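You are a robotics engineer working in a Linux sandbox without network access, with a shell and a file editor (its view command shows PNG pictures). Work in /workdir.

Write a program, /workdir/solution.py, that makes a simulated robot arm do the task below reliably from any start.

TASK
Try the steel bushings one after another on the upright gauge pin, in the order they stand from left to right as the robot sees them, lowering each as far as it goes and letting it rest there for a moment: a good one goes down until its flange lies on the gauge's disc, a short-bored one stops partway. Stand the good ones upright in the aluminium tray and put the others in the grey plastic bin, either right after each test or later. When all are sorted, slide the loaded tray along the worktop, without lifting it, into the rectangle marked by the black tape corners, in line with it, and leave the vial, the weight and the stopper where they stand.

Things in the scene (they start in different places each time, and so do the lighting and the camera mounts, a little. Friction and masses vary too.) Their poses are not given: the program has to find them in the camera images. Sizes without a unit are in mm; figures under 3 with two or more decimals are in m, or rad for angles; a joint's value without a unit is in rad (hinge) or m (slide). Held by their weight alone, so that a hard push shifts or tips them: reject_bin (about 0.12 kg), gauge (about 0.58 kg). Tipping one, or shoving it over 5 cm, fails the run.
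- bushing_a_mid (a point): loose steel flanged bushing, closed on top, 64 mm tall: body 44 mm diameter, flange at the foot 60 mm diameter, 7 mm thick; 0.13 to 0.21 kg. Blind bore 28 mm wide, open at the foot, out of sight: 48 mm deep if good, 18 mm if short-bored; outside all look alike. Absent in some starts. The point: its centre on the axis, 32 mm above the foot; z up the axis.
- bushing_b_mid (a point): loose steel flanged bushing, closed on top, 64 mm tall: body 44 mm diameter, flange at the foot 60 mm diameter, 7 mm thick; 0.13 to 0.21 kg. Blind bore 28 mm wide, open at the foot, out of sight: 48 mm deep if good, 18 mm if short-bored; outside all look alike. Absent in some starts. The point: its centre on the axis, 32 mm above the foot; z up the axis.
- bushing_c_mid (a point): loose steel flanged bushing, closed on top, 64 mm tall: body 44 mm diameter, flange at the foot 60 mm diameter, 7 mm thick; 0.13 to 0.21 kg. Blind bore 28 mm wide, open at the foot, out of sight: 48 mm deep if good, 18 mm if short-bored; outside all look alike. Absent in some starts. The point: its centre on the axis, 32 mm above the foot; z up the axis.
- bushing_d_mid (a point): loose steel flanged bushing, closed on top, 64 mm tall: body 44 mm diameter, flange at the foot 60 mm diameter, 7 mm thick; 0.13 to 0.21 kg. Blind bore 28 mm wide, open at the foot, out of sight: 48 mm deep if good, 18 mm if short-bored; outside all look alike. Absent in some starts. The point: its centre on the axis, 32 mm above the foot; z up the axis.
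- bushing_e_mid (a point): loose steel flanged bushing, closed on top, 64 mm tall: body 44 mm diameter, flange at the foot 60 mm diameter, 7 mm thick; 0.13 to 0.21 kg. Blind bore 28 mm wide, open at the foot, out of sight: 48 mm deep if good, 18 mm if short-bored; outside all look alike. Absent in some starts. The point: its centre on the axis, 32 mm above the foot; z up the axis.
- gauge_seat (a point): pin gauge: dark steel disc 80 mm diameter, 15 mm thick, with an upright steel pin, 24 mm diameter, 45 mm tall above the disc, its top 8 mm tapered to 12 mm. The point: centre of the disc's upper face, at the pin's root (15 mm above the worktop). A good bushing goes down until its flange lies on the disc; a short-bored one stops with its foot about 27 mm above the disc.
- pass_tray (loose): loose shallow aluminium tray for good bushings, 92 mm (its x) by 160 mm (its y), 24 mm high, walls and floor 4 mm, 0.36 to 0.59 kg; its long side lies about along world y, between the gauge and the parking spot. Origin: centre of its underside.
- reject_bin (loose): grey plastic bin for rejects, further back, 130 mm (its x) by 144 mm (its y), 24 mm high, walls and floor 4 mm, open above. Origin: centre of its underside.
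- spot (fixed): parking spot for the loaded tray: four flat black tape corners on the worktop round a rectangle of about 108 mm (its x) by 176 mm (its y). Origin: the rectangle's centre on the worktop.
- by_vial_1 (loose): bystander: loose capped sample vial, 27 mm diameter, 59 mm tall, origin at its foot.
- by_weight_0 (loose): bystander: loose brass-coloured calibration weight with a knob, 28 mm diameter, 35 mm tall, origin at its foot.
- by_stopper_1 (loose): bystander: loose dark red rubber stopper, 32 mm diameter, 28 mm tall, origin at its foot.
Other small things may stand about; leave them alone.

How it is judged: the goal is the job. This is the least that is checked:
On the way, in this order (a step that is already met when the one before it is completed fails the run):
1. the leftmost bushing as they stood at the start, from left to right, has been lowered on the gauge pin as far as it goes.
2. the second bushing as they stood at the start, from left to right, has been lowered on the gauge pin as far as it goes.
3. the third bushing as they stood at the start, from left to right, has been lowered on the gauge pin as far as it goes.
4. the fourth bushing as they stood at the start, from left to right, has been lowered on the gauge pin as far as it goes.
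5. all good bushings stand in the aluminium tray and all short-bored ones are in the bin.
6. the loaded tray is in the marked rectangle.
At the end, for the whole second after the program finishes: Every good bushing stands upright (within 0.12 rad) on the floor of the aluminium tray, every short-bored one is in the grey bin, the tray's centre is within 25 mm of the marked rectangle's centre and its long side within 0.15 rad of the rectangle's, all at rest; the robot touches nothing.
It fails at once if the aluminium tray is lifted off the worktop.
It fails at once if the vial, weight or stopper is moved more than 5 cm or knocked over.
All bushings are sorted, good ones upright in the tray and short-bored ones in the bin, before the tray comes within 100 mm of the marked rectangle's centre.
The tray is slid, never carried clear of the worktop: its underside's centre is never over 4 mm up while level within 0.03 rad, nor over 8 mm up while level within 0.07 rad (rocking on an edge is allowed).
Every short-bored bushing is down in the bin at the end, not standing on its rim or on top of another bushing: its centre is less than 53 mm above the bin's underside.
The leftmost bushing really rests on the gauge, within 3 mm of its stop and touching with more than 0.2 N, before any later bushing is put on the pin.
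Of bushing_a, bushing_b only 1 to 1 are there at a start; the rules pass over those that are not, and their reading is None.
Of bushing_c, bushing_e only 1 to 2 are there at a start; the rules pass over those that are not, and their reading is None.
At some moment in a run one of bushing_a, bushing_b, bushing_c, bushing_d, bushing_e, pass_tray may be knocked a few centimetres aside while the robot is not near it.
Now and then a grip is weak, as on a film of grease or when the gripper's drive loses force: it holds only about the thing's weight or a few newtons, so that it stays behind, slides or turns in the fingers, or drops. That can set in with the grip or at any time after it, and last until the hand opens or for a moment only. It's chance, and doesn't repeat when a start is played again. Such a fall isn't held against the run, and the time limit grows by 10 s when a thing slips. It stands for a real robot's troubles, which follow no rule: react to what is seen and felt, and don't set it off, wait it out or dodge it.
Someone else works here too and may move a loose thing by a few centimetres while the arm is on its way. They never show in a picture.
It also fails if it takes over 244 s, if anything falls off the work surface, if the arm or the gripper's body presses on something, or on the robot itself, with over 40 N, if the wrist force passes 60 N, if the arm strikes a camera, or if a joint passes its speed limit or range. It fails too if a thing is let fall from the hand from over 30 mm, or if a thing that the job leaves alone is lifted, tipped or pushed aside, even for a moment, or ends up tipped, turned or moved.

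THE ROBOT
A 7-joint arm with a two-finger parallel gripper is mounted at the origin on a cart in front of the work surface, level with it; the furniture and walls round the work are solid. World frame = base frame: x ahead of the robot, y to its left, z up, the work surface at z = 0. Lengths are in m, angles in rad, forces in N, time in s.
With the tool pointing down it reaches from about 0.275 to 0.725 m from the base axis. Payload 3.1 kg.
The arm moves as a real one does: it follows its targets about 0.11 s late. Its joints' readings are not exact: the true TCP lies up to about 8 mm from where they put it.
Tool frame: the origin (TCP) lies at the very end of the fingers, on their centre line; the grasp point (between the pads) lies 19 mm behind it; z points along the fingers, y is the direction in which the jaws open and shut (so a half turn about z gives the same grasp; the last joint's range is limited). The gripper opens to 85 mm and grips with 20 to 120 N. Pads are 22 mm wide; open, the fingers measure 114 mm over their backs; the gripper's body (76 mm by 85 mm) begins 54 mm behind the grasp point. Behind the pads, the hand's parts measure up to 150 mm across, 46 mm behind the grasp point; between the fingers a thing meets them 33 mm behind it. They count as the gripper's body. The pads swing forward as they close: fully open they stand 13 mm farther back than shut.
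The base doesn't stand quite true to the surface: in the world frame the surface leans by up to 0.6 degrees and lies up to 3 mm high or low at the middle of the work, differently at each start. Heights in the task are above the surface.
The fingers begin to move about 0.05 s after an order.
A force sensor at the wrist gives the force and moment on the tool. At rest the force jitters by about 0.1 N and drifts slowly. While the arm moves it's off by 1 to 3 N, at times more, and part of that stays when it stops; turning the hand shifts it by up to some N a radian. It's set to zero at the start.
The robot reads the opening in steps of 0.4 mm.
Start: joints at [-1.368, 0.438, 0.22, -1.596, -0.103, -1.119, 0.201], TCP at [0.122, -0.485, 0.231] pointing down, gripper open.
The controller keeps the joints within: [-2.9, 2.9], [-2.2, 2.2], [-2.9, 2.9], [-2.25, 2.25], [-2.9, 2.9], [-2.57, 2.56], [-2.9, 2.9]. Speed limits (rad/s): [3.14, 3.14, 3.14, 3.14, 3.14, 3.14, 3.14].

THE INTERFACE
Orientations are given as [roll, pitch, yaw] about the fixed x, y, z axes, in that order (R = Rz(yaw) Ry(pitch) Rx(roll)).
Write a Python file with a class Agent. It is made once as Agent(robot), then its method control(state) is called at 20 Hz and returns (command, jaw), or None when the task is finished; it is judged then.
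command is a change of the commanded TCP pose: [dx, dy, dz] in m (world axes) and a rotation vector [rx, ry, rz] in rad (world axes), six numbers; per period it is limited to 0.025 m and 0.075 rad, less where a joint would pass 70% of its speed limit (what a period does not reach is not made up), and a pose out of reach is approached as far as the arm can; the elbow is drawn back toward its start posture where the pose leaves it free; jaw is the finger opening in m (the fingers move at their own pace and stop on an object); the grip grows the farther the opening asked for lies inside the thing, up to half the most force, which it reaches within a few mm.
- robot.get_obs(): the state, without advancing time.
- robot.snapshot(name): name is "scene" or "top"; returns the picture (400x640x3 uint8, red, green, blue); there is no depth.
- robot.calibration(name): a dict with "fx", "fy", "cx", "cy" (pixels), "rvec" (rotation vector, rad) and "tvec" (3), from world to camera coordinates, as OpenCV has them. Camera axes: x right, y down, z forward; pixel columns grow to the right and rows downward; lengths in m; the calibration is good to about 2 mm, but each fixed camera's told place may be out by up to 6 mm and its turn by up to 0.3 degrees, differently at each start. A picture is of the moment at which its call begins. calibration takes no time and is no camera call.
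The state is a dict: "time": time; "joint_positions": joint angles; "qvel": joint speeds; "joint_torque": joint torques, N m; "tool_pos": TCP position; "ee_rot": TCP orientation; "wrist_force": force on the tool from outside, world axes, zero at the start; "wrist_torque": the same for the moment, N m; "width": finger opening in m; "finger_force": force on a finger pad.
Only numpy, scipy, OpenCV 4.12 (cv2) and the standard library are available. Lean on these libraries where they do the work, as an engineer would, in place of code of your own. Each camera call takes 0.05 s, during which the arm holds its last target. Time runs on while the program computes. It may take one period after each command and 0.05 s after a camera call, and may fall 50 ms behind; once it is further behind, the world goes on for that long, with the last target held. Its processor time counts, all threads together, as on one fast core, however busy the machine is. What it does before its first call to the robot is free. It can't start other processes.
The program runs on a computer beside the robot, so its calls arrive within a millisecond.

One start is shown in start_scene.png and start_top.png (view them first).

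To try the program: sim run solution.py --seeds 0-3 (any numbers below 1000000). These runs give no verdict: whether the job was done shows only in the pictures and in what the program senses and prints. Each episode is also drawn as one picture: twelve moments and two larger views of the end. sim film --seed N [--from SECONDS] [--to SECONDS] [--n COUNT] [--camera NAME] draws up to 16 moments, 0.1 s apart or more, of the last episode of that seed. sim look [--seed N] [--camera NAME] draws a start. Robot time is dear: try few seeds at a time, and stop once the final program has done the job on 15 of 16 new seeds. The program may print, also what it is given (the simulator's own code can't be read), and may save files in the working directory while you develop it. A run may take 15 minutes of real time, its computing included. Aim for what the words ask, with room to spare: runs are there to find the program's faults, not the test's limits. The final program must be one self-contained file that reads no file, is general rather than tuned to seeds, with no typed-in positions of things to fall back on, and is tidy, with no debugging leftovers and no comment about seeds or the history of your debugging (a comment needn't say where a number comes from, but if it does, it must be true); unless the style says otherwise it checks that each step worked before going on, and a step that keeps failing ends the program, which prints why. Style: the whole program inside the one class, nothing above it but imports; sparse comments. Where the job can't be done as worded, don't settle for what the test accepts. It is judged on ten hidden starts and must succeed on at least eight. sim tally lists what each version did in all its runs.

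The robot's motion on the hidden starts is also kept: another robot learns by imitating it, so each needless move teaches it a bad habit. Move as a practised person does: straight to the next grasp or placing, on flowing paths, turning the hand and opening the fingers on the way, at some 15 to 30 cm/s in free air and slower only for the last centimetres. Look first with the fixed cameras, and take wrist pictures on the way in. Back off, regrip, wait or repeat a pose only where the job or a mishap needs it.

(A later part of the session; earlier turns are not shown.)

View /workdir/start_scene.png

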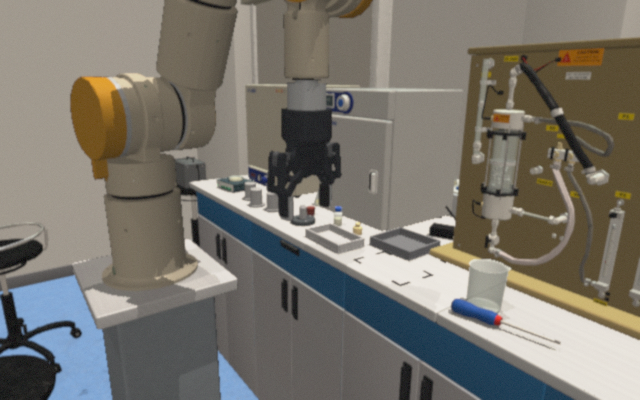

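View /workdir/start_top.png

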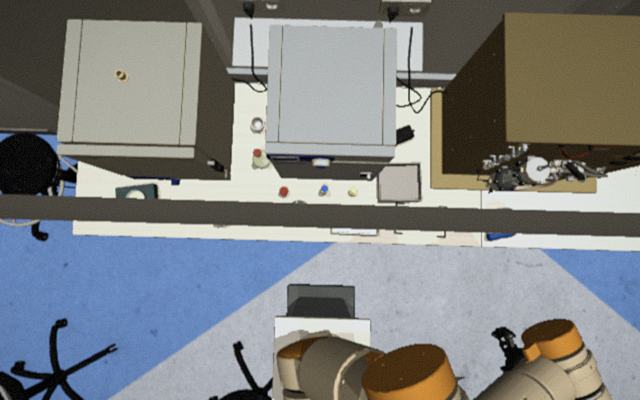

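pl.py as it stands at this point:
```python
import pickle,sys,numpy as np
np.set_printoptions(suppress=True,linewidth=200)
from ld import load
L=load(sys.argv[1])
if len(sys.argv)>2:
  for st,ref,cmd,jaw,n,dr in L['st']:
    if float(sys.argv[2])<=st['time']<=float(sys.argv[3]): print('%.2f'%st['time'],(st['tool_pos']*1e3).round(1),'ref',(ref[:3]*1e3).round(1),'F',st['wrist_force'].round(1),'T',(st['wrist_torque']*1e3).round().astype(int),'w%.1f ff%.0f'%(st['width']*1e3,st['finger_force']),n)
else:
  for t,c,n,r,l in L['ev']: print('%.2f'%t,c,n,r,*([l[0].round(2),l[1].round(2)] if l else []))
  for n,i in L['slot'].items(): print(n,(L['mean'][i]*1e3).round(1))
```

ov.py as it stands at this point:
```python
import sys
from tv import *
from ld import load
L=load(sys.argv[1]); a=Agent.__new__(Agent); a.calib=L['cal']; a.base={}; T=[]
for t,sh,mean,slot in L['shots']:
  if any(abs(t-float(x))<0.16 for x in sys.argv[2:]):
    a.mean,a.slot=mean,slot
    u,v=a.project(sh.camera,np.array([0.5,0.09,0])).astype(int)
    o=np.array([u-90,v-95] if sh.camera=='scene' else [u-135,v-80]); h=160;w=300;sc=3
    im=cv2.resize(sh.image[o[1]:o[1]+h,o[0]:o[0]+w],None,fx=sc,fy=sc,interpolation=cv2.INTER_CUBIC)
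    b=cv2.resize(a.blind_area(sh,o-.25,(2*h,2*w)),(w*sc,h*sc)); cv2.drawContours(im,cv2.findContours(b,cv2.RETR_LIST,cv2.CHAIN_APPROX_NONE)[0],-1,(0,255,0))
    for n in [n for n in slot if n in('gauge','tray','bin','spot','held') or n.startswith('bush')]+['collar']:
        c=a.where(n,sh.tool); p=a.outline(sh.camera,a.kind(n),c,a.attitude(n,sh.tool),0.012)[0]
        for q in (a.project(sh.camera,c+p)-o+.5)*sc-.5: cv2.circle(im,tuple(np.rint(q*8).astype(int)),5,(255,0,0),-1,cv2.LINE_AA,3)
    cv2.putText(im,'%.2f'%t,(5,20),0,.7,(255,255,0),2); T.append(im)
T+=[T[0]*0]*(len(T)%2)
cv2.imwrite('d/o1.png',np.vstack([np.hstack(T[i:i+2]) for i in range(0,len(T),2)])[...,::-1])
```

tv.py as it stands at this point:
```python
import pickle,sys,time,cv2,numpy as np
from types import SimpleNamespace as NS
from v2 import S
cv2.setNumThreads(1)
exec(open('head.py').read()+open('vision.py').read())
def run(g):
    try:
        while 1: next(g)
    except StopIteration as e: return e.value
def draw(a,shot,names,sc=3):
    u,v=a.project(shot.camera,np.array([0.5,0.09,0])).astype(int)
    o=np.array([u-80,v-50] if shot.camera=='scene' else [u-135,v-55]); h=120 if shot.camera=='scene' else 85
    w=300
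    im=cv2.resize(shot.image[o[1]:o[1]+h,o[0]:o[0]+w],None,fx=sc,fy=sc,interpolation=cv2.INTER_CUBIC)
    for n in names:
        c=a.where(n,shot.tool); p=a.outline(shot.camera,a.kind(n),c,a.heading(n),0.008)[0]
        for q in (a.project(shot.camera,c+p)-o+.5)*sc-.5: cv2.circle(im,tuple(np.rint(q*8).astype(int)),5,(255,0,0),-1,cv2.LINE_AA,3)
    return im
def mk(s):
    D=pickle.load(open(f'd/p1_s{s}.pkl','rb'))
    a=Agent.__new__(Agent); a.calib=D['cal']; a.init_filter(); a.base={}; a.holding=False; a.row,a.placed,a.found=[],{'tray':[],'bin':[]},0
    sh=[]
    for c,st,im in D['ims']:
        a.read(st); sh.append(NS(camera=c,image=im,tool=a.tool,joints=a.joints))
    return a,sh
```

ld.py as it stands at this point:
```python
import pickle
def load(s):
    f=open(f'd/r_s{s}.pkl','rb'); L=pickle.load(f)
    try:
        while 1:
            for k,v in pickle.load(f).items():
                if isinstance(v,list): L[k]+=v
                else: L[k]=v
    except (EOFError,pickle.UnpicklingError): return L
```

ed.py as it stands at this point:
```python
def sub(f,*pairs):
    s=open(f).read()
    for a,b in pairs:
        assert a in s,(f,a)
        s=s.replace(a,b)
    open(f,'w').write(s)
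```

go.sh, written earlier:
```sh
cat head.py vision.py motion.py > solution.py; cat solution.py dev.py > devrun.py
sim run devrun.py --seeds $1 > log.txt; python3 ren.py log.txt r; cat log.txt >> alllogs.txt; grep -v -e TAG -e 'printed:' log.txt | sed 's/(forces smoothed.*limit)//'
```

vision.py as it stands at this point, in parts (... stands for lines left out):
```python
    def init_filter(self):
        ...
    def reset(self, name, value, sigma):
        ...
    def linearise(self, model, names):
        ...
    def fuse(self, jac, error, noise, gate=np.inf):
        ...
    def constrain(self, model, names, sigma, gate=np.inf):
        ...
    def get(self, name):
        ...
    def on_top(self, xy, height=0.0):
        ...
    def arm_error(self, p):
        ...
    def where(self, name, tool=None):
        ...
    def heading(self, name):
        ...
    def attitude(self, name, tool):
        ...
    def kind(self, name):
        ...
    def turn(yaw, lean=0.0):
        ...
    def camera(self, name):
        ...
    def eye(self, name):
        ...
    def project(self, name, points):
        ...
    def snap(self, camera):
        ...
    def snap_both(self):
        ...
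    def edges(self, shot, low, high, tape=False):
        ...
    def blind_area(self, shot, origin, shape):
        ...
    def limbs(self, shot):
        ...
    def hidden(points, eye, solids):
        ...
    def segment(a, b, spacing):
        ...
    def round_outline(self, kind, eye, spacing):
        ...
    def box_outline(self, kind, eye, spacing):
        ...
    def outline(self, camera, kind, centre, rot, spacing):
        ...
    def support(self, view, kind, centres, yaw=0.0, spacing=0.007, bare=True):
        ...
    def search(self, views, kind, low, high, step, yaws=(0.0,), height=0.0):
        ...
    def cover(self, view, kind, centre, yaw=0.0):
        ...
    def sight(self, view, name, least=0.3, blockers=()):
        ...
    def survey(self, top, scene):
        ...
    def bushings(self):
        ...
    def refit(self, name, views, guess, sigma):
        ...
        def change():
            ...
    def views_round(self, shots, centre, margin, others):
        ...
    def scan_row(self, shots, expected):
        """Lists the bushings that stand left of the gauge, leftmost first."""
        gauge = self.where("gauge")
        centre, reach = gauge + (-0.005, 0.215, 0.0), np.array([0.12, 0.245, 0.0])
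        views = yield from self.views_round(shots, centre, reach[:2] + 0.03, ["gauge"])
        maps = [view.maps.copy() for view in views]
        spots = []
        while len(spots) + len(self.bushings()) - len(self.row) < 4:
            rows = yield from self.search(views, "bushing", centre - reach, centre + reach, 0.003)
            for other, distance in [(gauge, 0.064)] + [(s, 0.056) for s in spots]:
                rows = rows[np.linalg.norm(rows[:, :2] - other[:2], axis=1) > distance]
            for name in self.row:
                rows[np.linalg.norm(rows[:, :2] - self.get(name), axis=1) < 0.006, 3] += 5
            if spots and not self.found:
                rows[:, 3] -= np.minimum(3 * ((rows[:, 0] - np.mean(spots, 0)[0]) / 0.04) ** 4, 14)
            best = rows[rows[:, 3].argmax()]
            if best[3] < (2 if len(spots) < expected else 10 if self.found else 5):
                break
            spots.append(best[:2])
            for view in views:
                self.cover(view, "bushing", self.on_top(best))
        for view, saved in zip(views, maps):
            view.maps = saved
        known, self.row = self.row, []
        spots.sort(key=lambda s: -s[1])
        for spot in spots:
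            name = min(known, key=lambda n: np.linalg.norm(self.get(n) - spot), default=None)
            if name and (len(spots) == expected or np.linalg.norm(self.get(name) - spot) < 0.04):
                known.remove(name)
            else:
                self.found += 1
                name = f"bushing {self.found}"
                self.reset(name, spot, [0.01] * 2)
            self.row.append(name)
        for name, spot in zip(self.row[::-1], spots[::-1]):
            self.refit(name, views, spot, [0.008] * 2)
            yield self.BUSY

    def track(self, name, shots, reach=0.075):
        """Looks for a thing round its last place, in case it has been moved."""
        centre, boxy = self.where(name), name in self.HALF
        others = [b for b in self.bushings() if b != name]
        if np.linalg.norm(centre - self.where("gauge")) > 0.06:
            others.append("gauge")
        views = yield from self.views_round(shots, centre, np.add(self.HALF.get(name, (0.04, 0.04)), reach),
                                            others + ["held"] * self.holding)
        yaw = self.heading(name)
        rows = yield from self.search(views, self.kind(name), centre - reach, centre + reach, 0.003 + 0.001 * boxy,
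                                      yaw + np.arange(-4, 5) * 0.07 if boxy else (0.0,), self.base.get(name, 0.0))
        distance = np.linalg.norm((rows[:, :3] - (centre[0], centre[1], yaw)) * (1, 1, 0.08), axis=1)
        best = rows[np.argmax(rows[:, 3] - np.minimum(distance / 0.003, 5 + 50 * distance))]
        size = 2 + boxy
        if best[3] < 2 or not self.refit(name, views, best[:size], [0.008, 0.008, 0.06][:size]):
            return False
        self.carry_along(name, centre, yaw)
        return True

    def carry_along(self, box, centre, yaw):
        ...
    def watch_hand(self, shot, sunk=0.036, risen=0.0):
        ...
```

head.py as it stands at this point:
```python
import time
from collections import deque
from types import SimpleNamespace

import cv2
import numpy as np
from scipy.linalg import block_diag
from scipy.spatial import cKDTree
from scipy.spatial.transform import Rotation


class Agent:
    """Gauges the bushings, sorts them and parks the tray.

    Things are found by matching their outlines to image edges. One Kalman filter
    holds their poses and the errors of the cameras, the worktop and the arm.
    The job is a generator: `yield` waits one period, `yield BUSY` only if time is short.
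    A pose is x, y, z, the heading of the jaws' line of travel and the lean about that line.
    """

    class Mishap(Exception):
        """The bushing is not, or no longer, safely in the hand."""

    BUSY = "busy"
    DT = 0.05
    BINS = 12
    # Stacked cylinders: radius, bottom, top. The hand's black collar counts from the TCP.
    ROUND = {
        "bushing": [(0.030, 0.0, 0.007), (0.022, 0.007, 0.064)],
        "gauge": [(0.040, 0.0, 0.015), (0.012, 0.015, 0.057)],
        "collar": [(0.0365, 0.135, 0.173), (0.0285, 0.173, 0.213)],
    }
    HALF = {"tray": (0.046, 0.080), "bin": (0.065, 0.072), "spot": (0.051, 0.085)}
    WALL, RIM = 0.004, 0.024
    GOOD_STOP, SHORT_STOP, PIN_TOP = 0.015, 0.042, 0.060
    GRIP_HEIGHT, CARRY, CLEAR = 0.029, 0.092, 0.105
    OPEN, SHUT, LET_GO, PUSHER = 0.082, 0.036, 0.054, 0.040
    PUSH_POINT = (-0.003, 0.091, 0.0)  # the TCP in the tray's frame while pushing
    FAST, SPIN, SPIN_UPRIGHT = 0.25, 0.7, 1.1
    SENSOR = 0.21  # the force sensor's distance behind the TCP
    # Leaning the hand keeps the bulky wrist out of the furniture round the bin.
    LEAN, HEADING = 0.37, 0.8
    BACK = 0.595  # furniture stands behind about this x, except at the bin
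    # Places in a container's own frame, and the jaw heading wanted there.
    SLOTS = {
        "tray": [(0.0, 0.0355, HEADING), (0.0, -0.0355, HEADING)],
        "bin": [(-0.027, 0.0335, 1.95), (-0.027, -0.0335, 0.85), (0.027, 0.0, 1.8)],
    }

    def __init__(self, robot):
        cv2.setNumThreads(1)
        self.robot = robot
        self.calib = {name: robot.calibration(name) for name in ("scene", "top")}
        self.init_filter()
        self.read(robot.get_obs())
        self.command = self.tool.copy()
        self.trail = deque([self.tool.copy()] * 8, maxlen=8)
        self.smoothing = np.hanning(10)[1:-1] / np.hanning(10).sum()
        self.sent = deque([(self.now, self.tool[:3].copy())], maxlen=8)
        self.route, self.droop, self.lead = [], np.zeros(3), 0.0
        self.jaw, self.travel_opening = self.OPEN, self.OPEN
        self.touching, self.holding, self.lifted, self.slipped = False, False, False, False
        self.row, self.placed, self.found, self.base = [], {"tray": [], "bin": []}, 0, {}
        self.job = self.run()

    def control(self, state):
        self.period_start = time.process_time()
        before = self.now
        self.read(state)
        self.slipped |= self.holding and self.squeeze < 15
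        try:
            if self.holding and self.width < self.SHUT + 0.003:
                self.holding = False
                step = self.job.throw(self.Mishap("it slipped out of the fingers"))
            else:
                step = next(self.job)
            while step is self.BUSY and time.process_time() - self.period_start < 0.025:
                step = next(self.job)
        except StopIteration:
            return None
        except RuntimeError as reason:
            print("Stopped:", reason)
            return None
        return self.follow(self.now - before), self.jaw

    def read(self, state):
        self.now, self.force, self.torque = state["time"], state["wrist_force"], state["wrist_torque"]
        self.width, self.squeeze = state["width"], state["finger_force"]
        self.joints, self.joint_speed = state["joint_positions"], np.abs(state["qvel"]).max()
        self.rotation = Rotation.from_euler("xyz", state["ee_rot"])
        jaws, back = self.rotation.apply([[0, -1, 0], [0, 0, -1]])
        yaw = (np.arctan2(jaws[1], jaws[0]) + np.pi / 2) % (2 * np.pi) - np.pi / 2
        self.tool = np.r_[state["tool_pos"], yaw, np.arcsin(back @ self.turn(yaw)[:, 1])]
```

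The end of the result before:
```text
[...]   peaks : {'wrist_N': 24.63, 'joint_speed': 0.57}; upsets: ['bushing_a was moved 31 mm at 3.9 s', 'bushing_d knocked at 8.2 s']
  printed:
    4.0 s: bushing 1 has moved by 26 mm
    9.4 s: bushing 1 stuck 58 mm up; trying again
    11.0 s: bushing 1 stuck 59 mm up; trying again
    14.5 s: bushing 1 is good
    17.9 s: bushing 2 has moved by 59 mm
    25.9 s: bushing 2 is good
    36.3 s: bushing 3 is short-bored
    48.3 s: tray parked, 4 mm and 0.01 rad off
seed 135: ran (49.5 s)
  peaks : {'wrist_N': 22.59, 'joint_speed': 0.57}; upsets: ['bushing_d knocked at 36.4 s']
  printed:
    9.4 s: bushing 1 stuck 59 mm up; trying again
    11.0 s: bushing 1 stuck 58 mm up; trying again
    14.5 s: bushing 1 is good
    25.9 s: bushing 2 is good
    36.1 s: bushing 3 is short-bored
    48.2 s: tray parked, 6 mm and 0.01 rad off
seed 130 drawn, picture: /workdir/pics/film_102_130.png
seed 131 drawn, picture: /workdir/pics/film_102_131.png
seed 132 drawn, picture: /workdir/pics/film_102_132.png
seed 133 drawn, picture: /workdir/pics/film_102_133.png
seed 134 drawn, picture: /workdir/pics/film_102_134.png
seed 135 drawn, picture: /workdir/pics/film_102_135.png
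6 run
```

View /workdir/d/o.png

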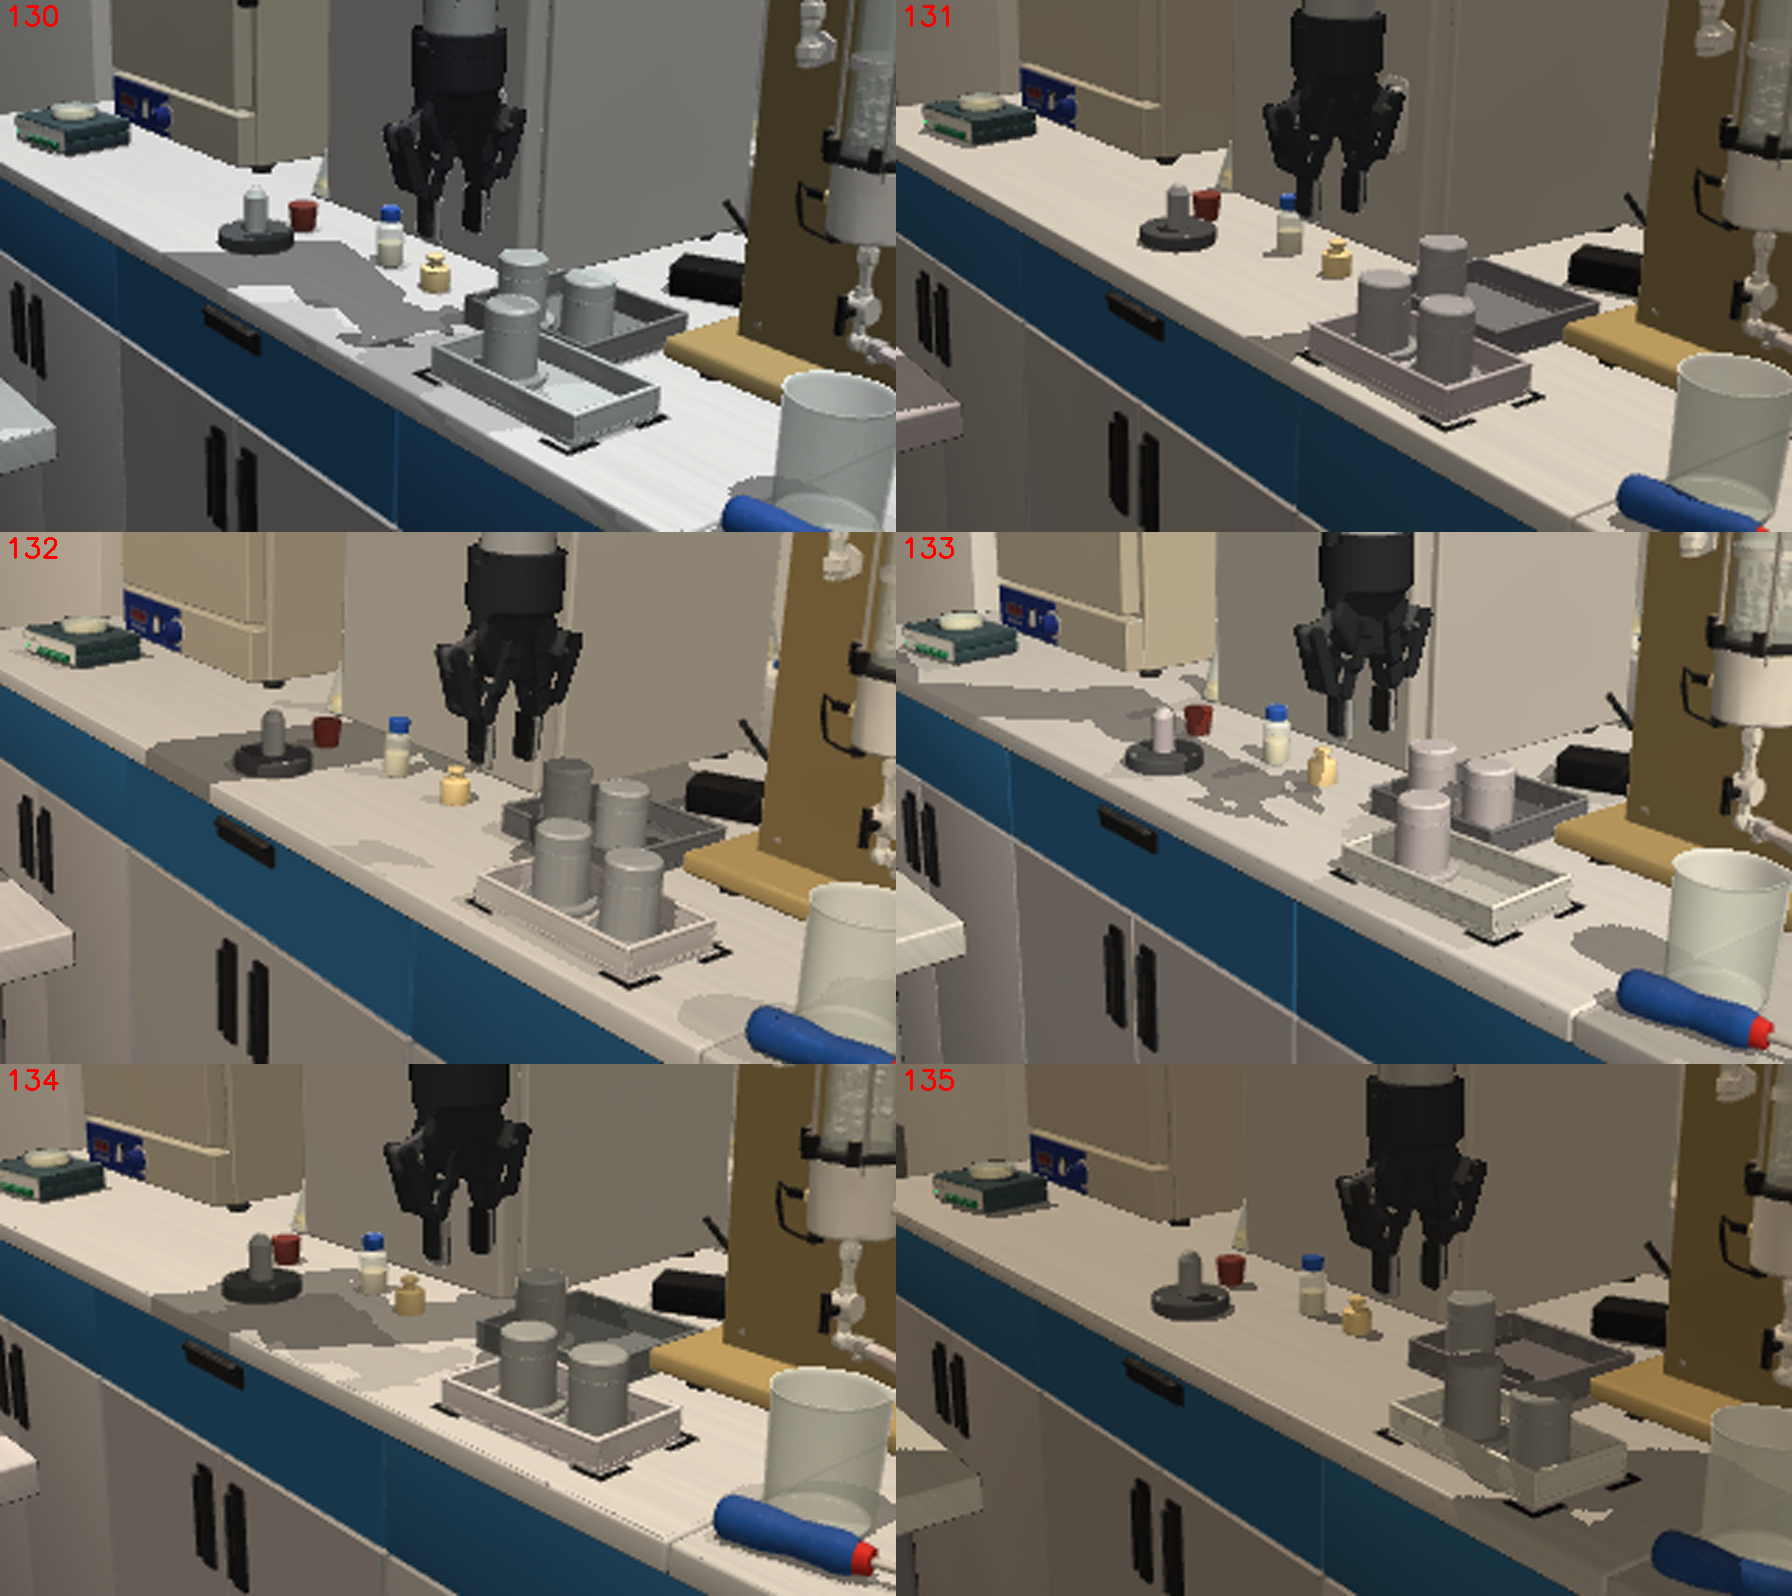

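```bash
cd /workdir; bash go.sh 132; python3 pl.py 132 | grep -e bushing | head -24;  python3 pl.py 132 | tail -8; python3 ov.py 132 0.05 1.4 14.6 14.8
```

View /workdir/pics/film_102_132.png

```text
seed 132: ran (58.8 s)
  peaks : {'wrist_N': 25.95, 'joint_speed': 0.57}
    11.4 s: bushing 1 is good
    23.0 s: bushing 2 is good
    34.8 s: bushing 4 is short-bored
    46.6 s: bushing 3 is short-bored
    57.5 s: tray parked, 3 mm and 0.02 rad off
seed 132 drawn, picture: /workdir/pics/film_103_132.png
1 run
2.30 scene bushing 3 True [-0.04  0.09  0.  ] [2.59 0.87 0.89]
2.30 top bushing 3 False
2.30 scene bushing 2 True [0.42 0.29 0.  ] [2.48 0.77 0.89]
2.30 top bushing 2 True [-1.19 -0.52  0.  ] [1.36 0.96 0.89]
2.30 scene bushing 1 True [ 0.28 -0.03  0.  ] [2.29 0.68 0.89]
2.30 top bushing 1 True [0.03 0.01 0.  ] [1.49 0.94 0.89]
4.05 scene bushing 1 True [ 0.   -0.03  0.  ] [2.27 0.65 0.89]
4.70 scene bushing 1 True [0.05 0.03 0.  ] [2.24 0.66 0.89]
4.70 top bushing 1 False
14.90 scene bushing 3 True [-0.02  0.28  0.  ] [2.49 0.75 0.89]
14.90 top bushing 3 False
14.90 scene bushing 2 True [ 0.3  -0.36  0.  ] [2.4  0.71 0.89]
14.90 top bushing 2 True [0.74 0.67 0.  ] [1.19 0.8  0.89]
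16.30 scene bushing 2 True [-0.06  0.16  0.  ] [2.39 0.69 0.89]
16.85 scene bushing 2 True [0.3  0.06 0.  ] [2.39 0.69 0.89]
16.85 top bushing 2 False
22.90 scene bushing 1 True [-0.07  0.38  0.  ] [2.9  0.98 0.89]
22.90 top bushing 1 False
26.75 scene bushing 3 True [-0.11  0.21  0.  ] [2.46 0.74 0.89]
26.75 top bushing 3 False
26.75 scene bushing 4 True [-0.16 -0.1   0.  ] [2.26 0.64 0.89]
26.75 top bushing 4 False
28.75 scene bushing 4 True [0.09 0.01 0.  ] [2.26 0.64 0.89]
29.35 scene bushing 4 True [-0.16  0.06  0.  ] [2.25 0.63 0.89]
bin [ 623.8 -248.3  -12.7]
tray [ 478.6 -365.3    7.5]
gauge [485.2  92.5]
spot [ 481.6 -365.3  -11.1]
bushing 1 [ 483.1 -329.6]
bushing 2 [ 482.5 -400.1]
bushing 3 [ 596.7 -285.4]
bushing 4 [ 599.4 -213.4]
```

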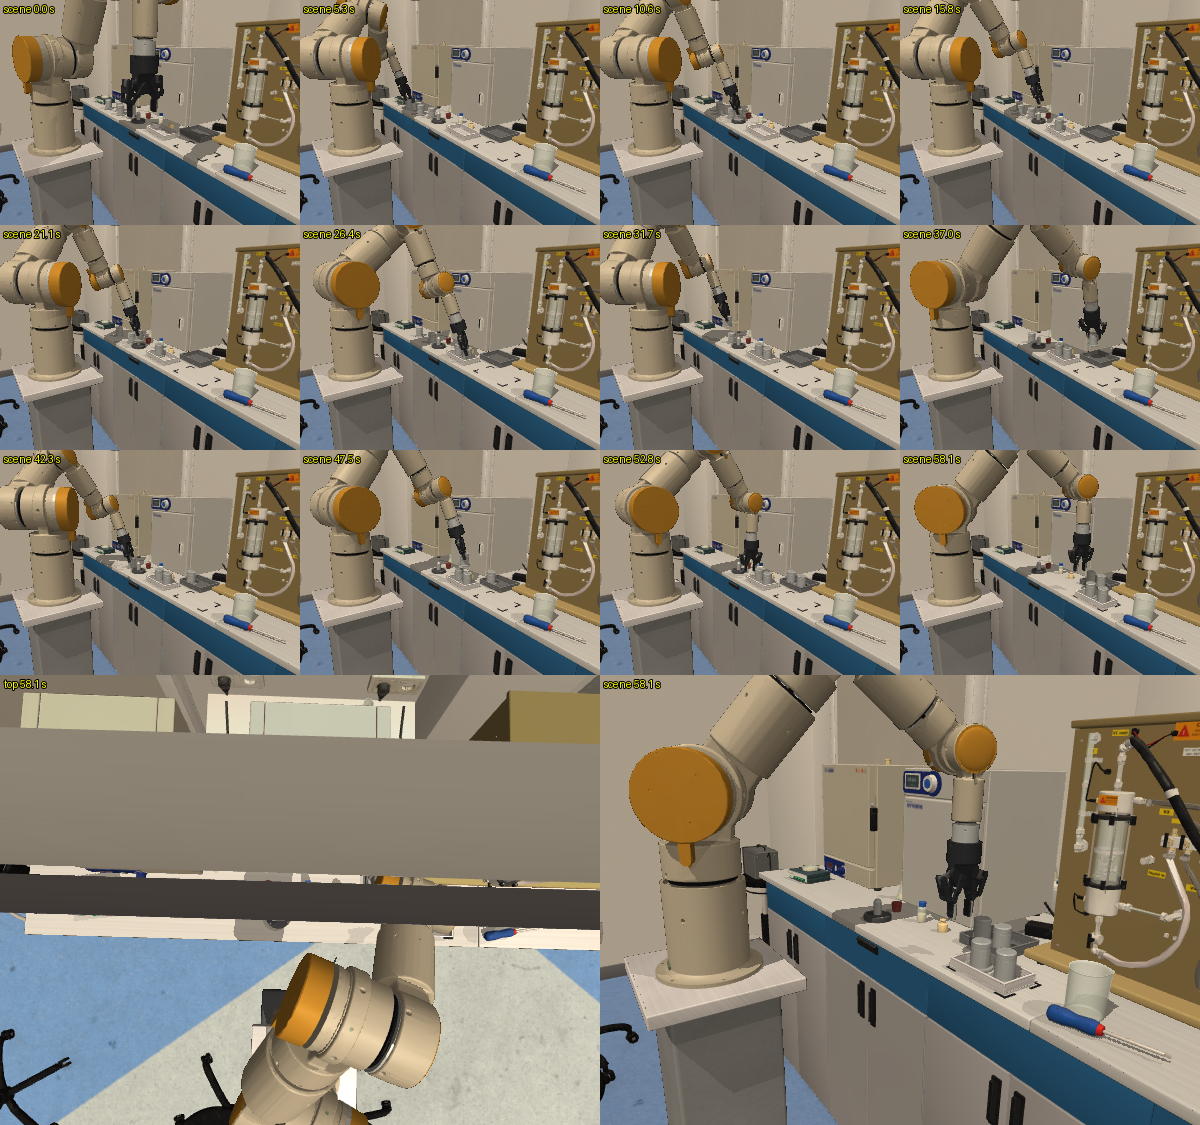

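```bash
cd /workdir; cat > rw.py <<'E'
import sys
from tv import *
from ld import load
exec(open('solution.py').read())
L=load(132); a=Agent.__new__(Agent); a.calib=L['cal']; a.base={}; T=[]
SS=[x for x in L['shots'] if x[1].camera=='scene']
ref=[x for x in SS if 28<x[0]<29.5][-1]; r2=[x for x in SS if 16<x[0]<17][-1]
P={'4':ref[2][ref[3]['bushing 4']],**{k:r2[2][r2[3]['bushing '+k]] for k in '123'}}; print(P)
for t0 in (1.4,6.7,14.7,16.2):
    t,sh,a.mean,a.slot=min(SS,key=lambda x:abs(x[0]-t0))
    if t0<2: a.mean,a.slot=SS[1][2:]
    o=a.project('scene',a.on_top(P['2'])).astype(int)-[36,42]; k=7
    im=cv2.resize(sh.image[o[1]:o[1]+60,o[0]:o[0]+66],None,fx=k,fy=k,interpolation=cv2.INTER_CUBIC); i2=im.copy()
    v=run(a.edges(sh,np.array([.4,.1,0]),np.array([.6,.5,.07])))
    for q,wt in zip((v.pixel-o+.5)*k,v.weight): cv2.circle(i2,q.astype(int),1,(int(255*wt),int(255*wt),0),-1)
    for n,p in P.items():
      cc=a.on_top(p)
      for q in (a.project('scene',cc+a.outline('scene','bushing',cc,np.eye(3),0.007)[0])-o+.5)*k: cv2.circle(i2,q.astype(int),2,(255,0,0) if n=='4' else (0,0,255),-1)
    T.append(np.vstack([im,i2]))
cv2.imwrite('d/o1.png',np.hstack(T)[...,::-1])
E
python3 rw.py; cat tv4.py; cat tv3.py
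```

View /workdir/d/o1.png

```text
{'4': array([0.50040026, 0.35161473]), '1': array([ 0.48827523, -0.09542154]), '2': array([0.46789829, 0.27461943]), '3': array([0.48976985, 0.17641336])}
from tv import *
N=dict(zip(S,[3,3,4,3,3,3,4,3,3,4,3,3,4,4,3,4,3,4,4,3,3,4,4,3,3,3]))
src=open('vision.py').read().replace("            if best[3] < (2 if","            self.dbg.append(int(best[3]))\n            if best[3] < (2 if")
exec(open('head.py').read()+src); import tv; tv.Agent=Agent
for s in S:
    a,sh=mk(s); a.dbg=[]; run(a.survey(sh[0],sh[2])); run(a.scan_row([sh[2],sh[0]],3)); d=a.dbg; n=len(a.row); p=[a.get(b) for b in a.row]
    a.dbg=[]; a.row=[]; a.found=0; run(a.scan_row([sh[2]],3))
    print(s,N[s],n,d,'scene only',a.dbg,[int(1e3*min(np.linalg.norm(a.get(b)-q) for b in a.row)) for q in p])
from tv import *
np.set_printoptions(suppress=True,linewidth=250,precision=1)
R=[]
for s in S:
    a,sh=mk(s); run(a.survey(sh[0],sh[2])); run(a.scan_row([sh[0],sh[2]],3))
    out=[]
    def fu(j,e,n,gate=0): out.append(e*[1,1,100]); return True
    a.fuse=fu; r=[]
    for n in ('gauge','tray','bin','spot'):
        for shot in (sh[2],sh[0]):
            v=run(a.edges(shot,[.35,-.55,0],[.75,.55,.07],n=='spot')); r.append(out[-1] if a.sight(v,n) else np.full(3,np.nan))
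    v=run(a.edges(sh[2],[.1,-.55,.3],[.4,-.2,.5])); r.append(out[-1] if a.sight(v,'collar') else np.full(3,np.nan))
    R.append(r); print('%2d'%s,len(a.row),' |'.join(' '.join('%4.1f'%x for x in (k if 1<i<8 else k[:2])) for i,k in enumerate(r)))
print(np.nanmean(R,0).T.round(2),np.nanstd(R,0).T.round(2),sep='\n')
```

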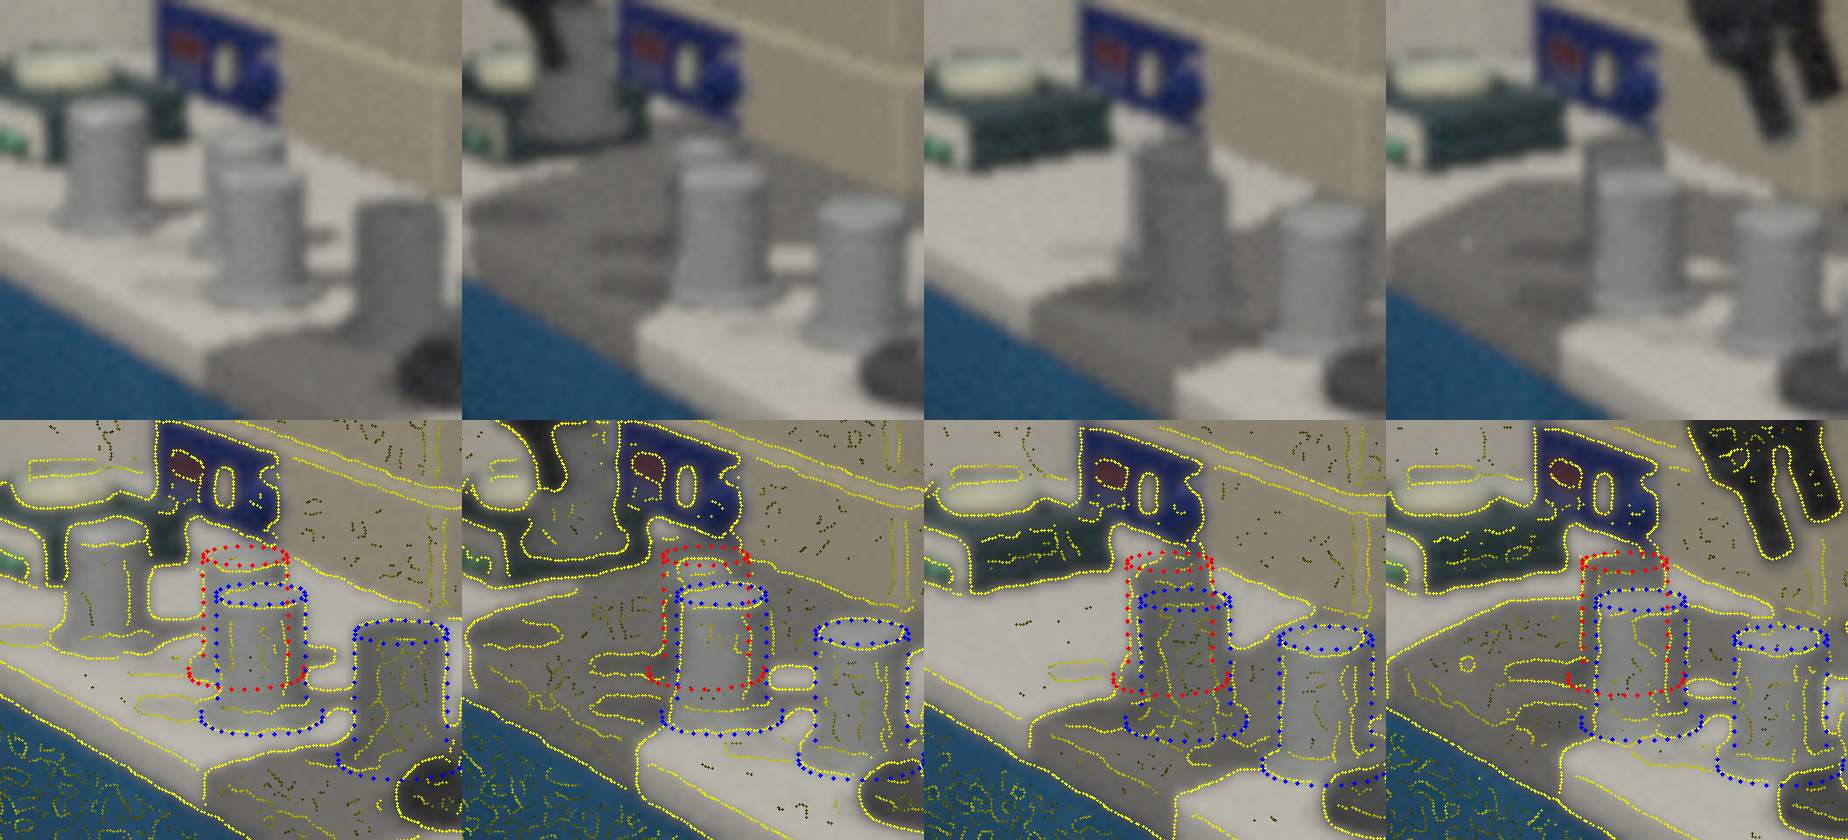

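```bash
cd /workdir; cat > rw2.py <<'E'
from tv import *
import tv,glob
from ld import load
np.set_printoptions(suppress=True,linewidth=250,precision=0)
src=open('vision.py').read().replace("            if best[3] < (2 if","            self.dbg.append(best[[0,1,3]]*[1e3,1e3,1])\n            if best[3] < (2 if")
exec(open('head.py').read()+src); tv.Agent=Agent
def starts():
    for s in S:
        a,sh=mk(s); yield s,a,sh[0],sh[2]
    for s in (5,6,7,8,9,10,13,100,102,104,108,112,124,126,128,129,132):
        L=load(s); a,_=mk(S[0]); a.calib=L['cal']; yield s,a,L['shots'][0][1],L['shots'][1][1]
if __name__=='__main__':
  for s,a,top,sc in starts():
    a.dbg=[]; run(a.survey(top,sc)); run(a.scan_row([sc,top],3)); d=a.dbg; p=np.array([a.get(b) for b in a.row])*1e3
    a.dbg=[]; a.row=[]; a.found=0; run(a.scan_row([sc],3))
    print(s,len(p),'y',p[:,1],'x',p[:,0],'g %.0f'%(a.get('gauge')[1]*1e3),'4th',d[-1],'scene only',a.dbg[-1])
E
python3 rw2.py
```

```text
0 3 y [447. 363. 266.] x [498. 486. 499.] g 87 4th [528. 400. -11.] scene only [519. 501.  -1.]
1 3 y [449. 353. 277.] x [479. 480. 472.] g 101 4th [507. 500.  -7.] scene only [504. 503.   1.]
2 4 y [448. 361. 275. 190.] x [485. 471. 478. 500.] g 91 4th [472. 361.  26.] scene only [488. 454.  15.]
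3 3 y [435. 348. 269.] x [459. 487. 473.] g 75 4th [473. 489. -15.] scene only [485. 522.   4.]
4 3 y [443. 274. 192.] x [494. 470. 494.] g 74 4th [488. 380.  -6.] scene only [497. 326.  -1.]
11 3 y [439. 266. 178.] x [455. 478. 475.] g 81 4th [435. 141.   2.] scene only [469. 501.   2.]
12 4 y [440. 362. 269. 192.] x [474. 498. 464. 479.] g 94 4th [499. 363.  50.] scene only [496. 355.  11.]
20 3 y [433. 352. 261.] x [475. 486. 470.] g 73 4th [523. 513.  -3.] scene only [499. 483.   1.]
23 3 y [445. 356. 270.] x [488. 492. 462.] g 94 4th [440. 190.   3.] scene only [434. 202.  -1.]
25 4 y [429. 348. 270. 184.] x [461. 461. 469. 480.] g 81 4th [461. 430.  41.] scene only [463. 351.   6.]
29 3 y [424. 348. 268.] x [458. 459. 500.] g 74 4th [485. 516.   1.] scene only [505. 467.   2.]
32 3 y [451. 364. 284.] x [465. 493. 483.] g 89 4th [573. 165. -15.] scene only [486. 525.   2.]
43 4 y [443. 360. 273. 198.] x [490. 477. 472. 475.] g 103 4th [490. 442.  14.] scene only [491. 442.  14.]
44 4 y [445. 357. 276. 192.] x [468. 489. 502. 496.] g 86 4th [489. 357.  43.] scene only [501. 275.  11.]
45 3 y [441. 358. 271.] x [481. 474. 487.] g 71 4th [448. 230.  -3.] scene only [451. 227.   1.]
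50 4 y [441. 348. 265. 187.] x [485. 469. 465. 474.] g 66 4th [464. 261.   8.] scene only [466. 264.   7.]
52 3 y [436. 261. 179.] x [483. 462. 478.] g 89 4th [489. 358. -11.] scene only [509. 493.  -0.]
56 4 y [435. 352. 265. 182.] x [493. 487. 499. 476.] g 78 4th [501. 267.   7.] scene only [499. 264.  10.]
62 4 y [442. 349. 266. 182.] x [485. 491. 465. 484.] g 68 4th [491. 348.  22.] scene only [491. 341.   6.]
65 3 y [453. 352. 276.] x [465. 463. 499.] g 90 4th [483. 522.   2.] scene only [483. 522.   2.]
66 3 y [439. 355. 267.] x [493. 472. 459.] g 65 4th [512. 494.  -6.] scene only [509. 488.  -4.]
67 4 y [439. 361. 276. 184.] x [476. 461. 494. 474.] g 85 4th [474. 184.  19.] scene only [490. 269.  15.]
68 4 y [451. 359. 277. 192.] x [506. 492. 506. 480.] g 81 4th [506. 451.  33.] scene only [507. 276.   8.]
70 3 y [448. 270. 185.] x [473. 464. 487.] g 81 4th [499. 393. -10.] scene only [481. 510.   2.]
76 3 y [445. 361. 275.] x [462. 468. 472.] g 103 4th [433. 316.  -2.] scene only [437. 325.   3.]
77 3 y [445. 364. 273.] x [471. 475. 462.] g 81 4th [427. 334.   2.] scene only [479. 507.   1.]
5 4 y [436. 359. 274. 184.] x [460. 458. 475. 473.] g 69 4th [458. 436.  56.] scene only [458. 435.  13.]
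6 4 y [445. 353. 278. 184.] x [499. 487. 458. 461.] g 84 4th [487. 352.  45.] scene only [486. 354.   4.]
7 4 y [445. 355. 270. 189.] x [483. 491. 468. 499.] g 71 4th [482. 446.  61.] scene only [490. 353.   8.]
8 4 y [444. 353. 263. 185.] x [474. 464. 468. 470.] g 74 4th [467. 264.  50.] scene only [467. 266.  10.]
9 3 y [449. 359. 279.] x [493. 463. 463.] g 100 4th [431. 408. -16.] scene only [509. 500.  -3.]
10 3 y [438. 363. 275.] x [501. 478. 485.] g 99 4th [508. 495. -28.] scene only [520. 165.  -3.]
13 3 y [450. 274. 184.] x [465. 465. 483.] g 87 4th [617. 197. -14.] scene only [488. 522.   4.]
100 3 y [436. 265. 179.] x [495. 487. 502.] g 72 4th [504. 492. -24.] scene only [513. 489.  -2.]
102 4 y [470. 374. 292. 196.] x [476. 510. 500. 504.] g 86 4th [509. 374.  18.] scene only [509. 374.  18.]
104 4 y [440. 357. 272. 181.] x [469. 481. 487. 470.] g 71 4th [481. 356.  55.] scene only [484. 361.  10.]
108 3 y [431. 260. 171.] x [468. 475. 468.] g 87 4th [492. 481. -17.] scene only [474. 487.   1.]
112 4 y [443. 360. 276. 191.] x [463. 472. 500. 467.] g 91 4th [501. 277.  44.] scene only [498. 271.  15.]
124 4 y [448. 357. 270. 191.] x [492. 482. 506. 490.] g 81 4th [482. 357.  41.] scene only [495. 453.  16.]
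126 4 y [438. 353. 272. 191.] x [467. 484. 465. 465.] g 96 4th [485. 352.  35.] scene only [485. 351.  11.]
128 3 y [441. 354. 273.] x [459. 477. 490.] g 98 4th [427. 379. -20.] scene only [481. 511.   4.]
129 4 y [446. 354. 273. 185.] x [488. 494. 458. 490.] g 80 4th [494. 354.  53.] scene only [495. 356.   6.]
132 3 y [442. 275. 180.] x [466. 469. 493.] g 92 4th [501. 349.   5.] scene only [501. 347.   5.]
```

```bash
cd /workdir; python3 - <<'E'
from ed import sub
sub('vision.py',
('''            best = rows[rows[:, 3].argmax()]
            if best[3] < (2 if len(spots) < expected else 10 if self.found else 5):
                break
''','''            extra = len(spots) >= expected
            if extra:
                rows = rows[rows[:, 1] < gauge[1] + self.ROW_LENGTH]
            best = rows[rows[:, 3].argmax()]
            if best[3] < ((10 if self.found else 5) * self.exposure(best, spots) if extra else 2):
                break
'''),
('''    def track(self, name''','''    def exposure(self, place, others):
        """The share of a bushing's outline that others leave in the scene camera's view."""
        foot = self.on_top(place)
        points = foot + self.outline("scene", "bushing", foot, np.eye(3), 0.004)[0]
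        solids = [(self.on_top(other), part) for other in others for part in self.ROUND["bushing"]]
        return max(1 - self.hidden(points, self.eye("scene"), solids).mean(), 0.3)

    def track(self, name'''))
sub('head.py',("    WALL, RIM = 0.004, 0.024\n","    WALL, RIM, ROW_LENGTH = 0.004, 0.024, 0.39\n"))
E
cat > rw3.py <<'E'
from tv import *
import tv
from ld import load
from rw2 import starts
src=open('vision.py').read().replace("            if best[3] < ((10","            if extra: self.dbg='%.1f/%.2f@%d,%d'%(best[3],self.exposure(best,spots),best[0]*1e3,best[1]*1e3)\n            if best[3] < ((10")
exec(open('head.py').read()+src); tv.Agent=Agent
for s,a,top,sc in starts():
    run(a.survey(top,sc)); run(a.scan_row([sc,top],3)); d=a.dbg; n=len(a.row)
    a.row=[]; a.found=0; run(a.scan_row([sc],3)); out=[s,n,d,'| scene only',len(a.row),a.dbg,'' if n==len(a.row) else 'DIFFERS']
    try: L=load(s); assert len(L['shots'])>30
    except Exception: print(*out); continue
    S=L['st']; T=[S[i][0]['time'] for i in range(1,len(S)) if 'scan_row' in S[i][4] and 'scan_row' not in S[i-1][4] and S[i][4].startswith('sort')]
    out.append('| later')
    for k,t in enumerate(T[:3]):
        sh=[x for x in L['shots'] if x[0]<t+.001 and x[1].camera=='scene'][-1]
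        a.mean,a.slot=sh[2].copy(),dict(sh[3]); a.cov=np.eye(len(a.mean))*1e-6
        B=[b for b in a.slot if b.startswith('bush')]; a.found=len(B); a.row=B[k+1:]; a.placed={'tray':B[:k+1],'bin':[]}; a.dbg=''
        m=len(a.row); run(a.scan_row([sh[1]],m)); out+=['%d>%d'%(m,len(a.row)),a.dbg]
    print(*out)
E
python3 rw3.py
```

```text
0 3 -10.9/0.48@528,399 | scene only 3 -5.2/0.74@527,321  | later 2>2 -0.8/0.52@529,413 1>1 -0.4/1.00@572,150 0>0 -1.4/1.00@571,150
1 3 -8.8/0.52@509,401 | scene only 3 -2.2/0.54@509,404  | later 2>2 -0.8/1.00@543,164 1>1 -0.0/1.00@543,164 0>0 -0.1/1.00@542,163
2 4 25.6/0.91@472,361 | scene only 4 15.2/0.74@487,454  | later 3>3  2>2  1>1 
3 3 -14.9/1.00@583,152 | scene only 3 -3.2/0.64@511,398  | later 2>2 1.2/1.00@426,165 1>1 -1.1/0.72@498,318 0>0 -1.9/1.00@546,162
4 3 -6.2/0.77@488,380 | scene only 3 -1.1/0.61@497,325  | later 2>2 4.8/1.00@437,43 1>1 0.1/1.00@457,132 0>0 -2.3/1.00@583,156
1.4 s: bushing 3 has moved by 52 mm
11 3 2.5/1.00@435,141 | scene only 3 -1.7/1.00@444,131  | later 2>2 1.7/1.00@430,156 1>1 1.9/1.00@499,147 0>0 -2.4/1.00@591,195
1.4 s: bushing 2 has moved by 68 mm
12 4 49.6/0.71@499,362 | scene only 4 11.1/0.70@495,355  | later 3>3  2>2  1>1 
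20 3 -6.4/1.00@429,203 | scene only 3 -4.1/1.00@492,141  | later 2>2 2.1/1.00@509,145 1>1 3.5/0.75@506,327 0>0 -1.6/1.00@533,431
23 3 2.7/1.00@439,190 | scene only 3 -1.0/1.00@433,202 
25 4 41.2/0.75@461,429 | scene only 4 5.6/0.78@463,350 
29 3 -6.0/1.00@475,219 | scene only 3 -2.6/0.48@508,461 
32 3 -15.4/1.00@572,165 | scene only 3 -2.3/0.64@515,410 
43 4 13.6/0.73@489,442 | scene only 4 13.6/0.73@490,441  | later 3>3  2>2  1>1 
44 4 43.0/0.93@489,357 | scene only 4 11.2/0.77@500,275 
45 3 -2.6/1.00@448,230 | scene only 3 0.8/1.00@451,227 
50 4 7.6/0.88@463,260 | scene only 4 7.3/0.89@466,263 
52 3 -10.5/0.74@488,358 | scene only 3 -0.7/0.65@494,322 
56 4 7.3/0.73@501,266 | scene only 4 10.4/0.73@499,264 
62 4 21.6/0.71@491,348 | scene only 4 5.6/0.70@490,341 
65 3 -0.9/0.72@494,404 | scene only 3 -1.4/1.00@447,174 
66 3 -7.7/0.55@517,389 | scene only 3 -8.2/0.90@427,317 
67 4 19.2/1.00@474,184 | scene only 4 15.3/0.74@489,268 
68 4 33.1/0.76@506,451 | scene only 4 8.2/0.72@507,275 
70 3 -9.7/0.76@499,392 | scene only 3 -0.7/0.72@492,317 
76 3 -1.7/0.91@433,315 | scene only 3 2.5/0.92@436,324 
77 3 2.4/1.00@427,334 | scene only 3 1.0/0.89@433,320 
5 4 56.0/0.74@458,436 | scene only 4 13.4/0.72@458,434  | later 3>3  2>2  1>1 
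6 4 45.3/0.70@486,351 | scene only 4 3.8/0.70@486,354  | later 3>3  2>2  1>1 
7 4 60.7/0.93@482,446 | scene only 4 8.5/0.72@490,353  | later 3>3  2>2  1>1 
1.4 s: bushing 4 has moved by 27 mm
8 4 49.6/0.77@467,263 | scene only 4 9.7/0.78@467,265  | later 3>3  2>2  1>1 
9 3 -16.2/0.90@431,408 | scene only 3 -3.4/0.75@443,415  | later 2>2 0.5/0.59@503,429 1>1 -1.0/1.00@572,158 0>0 -1.5/1.00@545,155
10 3 -29.5/0.45@529,387 | scene only 3 -3.3/1.00@520,165  | later 2>2 5.7/1.00@448,227 1>1 0.9/1.00@586,148 0>0 0.5/1.00@584,146
13 3 -13.9/1.00@617,196 | scene only 3 -2.1/1.00@436,405  | later 2>2 1.8/1.00@430,39 1>1 0.0/1.00@574,161 0>0 -0.6/1.00@432,23
100 3 -24.4/0.70@534,234 | scene only 3 -2.1/0.72@509,314  | later 2>2 -1.5/1.00@434,184 1>1 -2.4/0.89@557,177 0>0 -3.8/1.00@553,171
1.4 s: bushing 3 has moved by 41 mm
102 4 17.7/0.74@509,374 | scene only 4 17.7/0.74@509,374  | later 3>3  2>2  1>1 
104 4 54.7/0.91@481,356 | scene only 4 10.5/0.79@484,361  | later 3>3  2>2  1>1 
108 3 -17.2/0.66@503,475 | scene only 3 -0.8/0.66@503,474  | later 2>2 0.7/1.00@427,124 1>1 -0.4/0.89@525,173 0>0 -1.8/1.00@539,167
112 4 43.6/0.71@500,276 | scene only 4 15.2/0.70@497,271  | later 3>3  2>2  1>1 
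124 4 41.3/1.00@482,357 | scene only 4 15.7/0.75@494,452  | later 3>3  2>2  1>1 
126 4 35.4/0.72@484,351 | scene only 4 11.4/0.72@484,350  | later 3>3  2>2  1>1 
128 3 -19.6/0.95@426,378 | scene only 4 2.9/0.47@504,484 DIFFERS | later 2>2 -0.1/1.00@568,156 1>1 1.8/1.00@427,167 0>0 -0.3/1.00@568,157
129 4 53.1/0.74@494,353 | scene only 4 6.1/0.75@494,355  | later 3>3  2>2  1>1 
1.4 s: bushing 4 has moved by 178 mm
132 4 4.6/0.74@500,349 | scene only 4 5.0/0.74@500,346  | later 2>2 3.6/0.69@491,332 1>2 15.0/1.00@488,173 1>1
```

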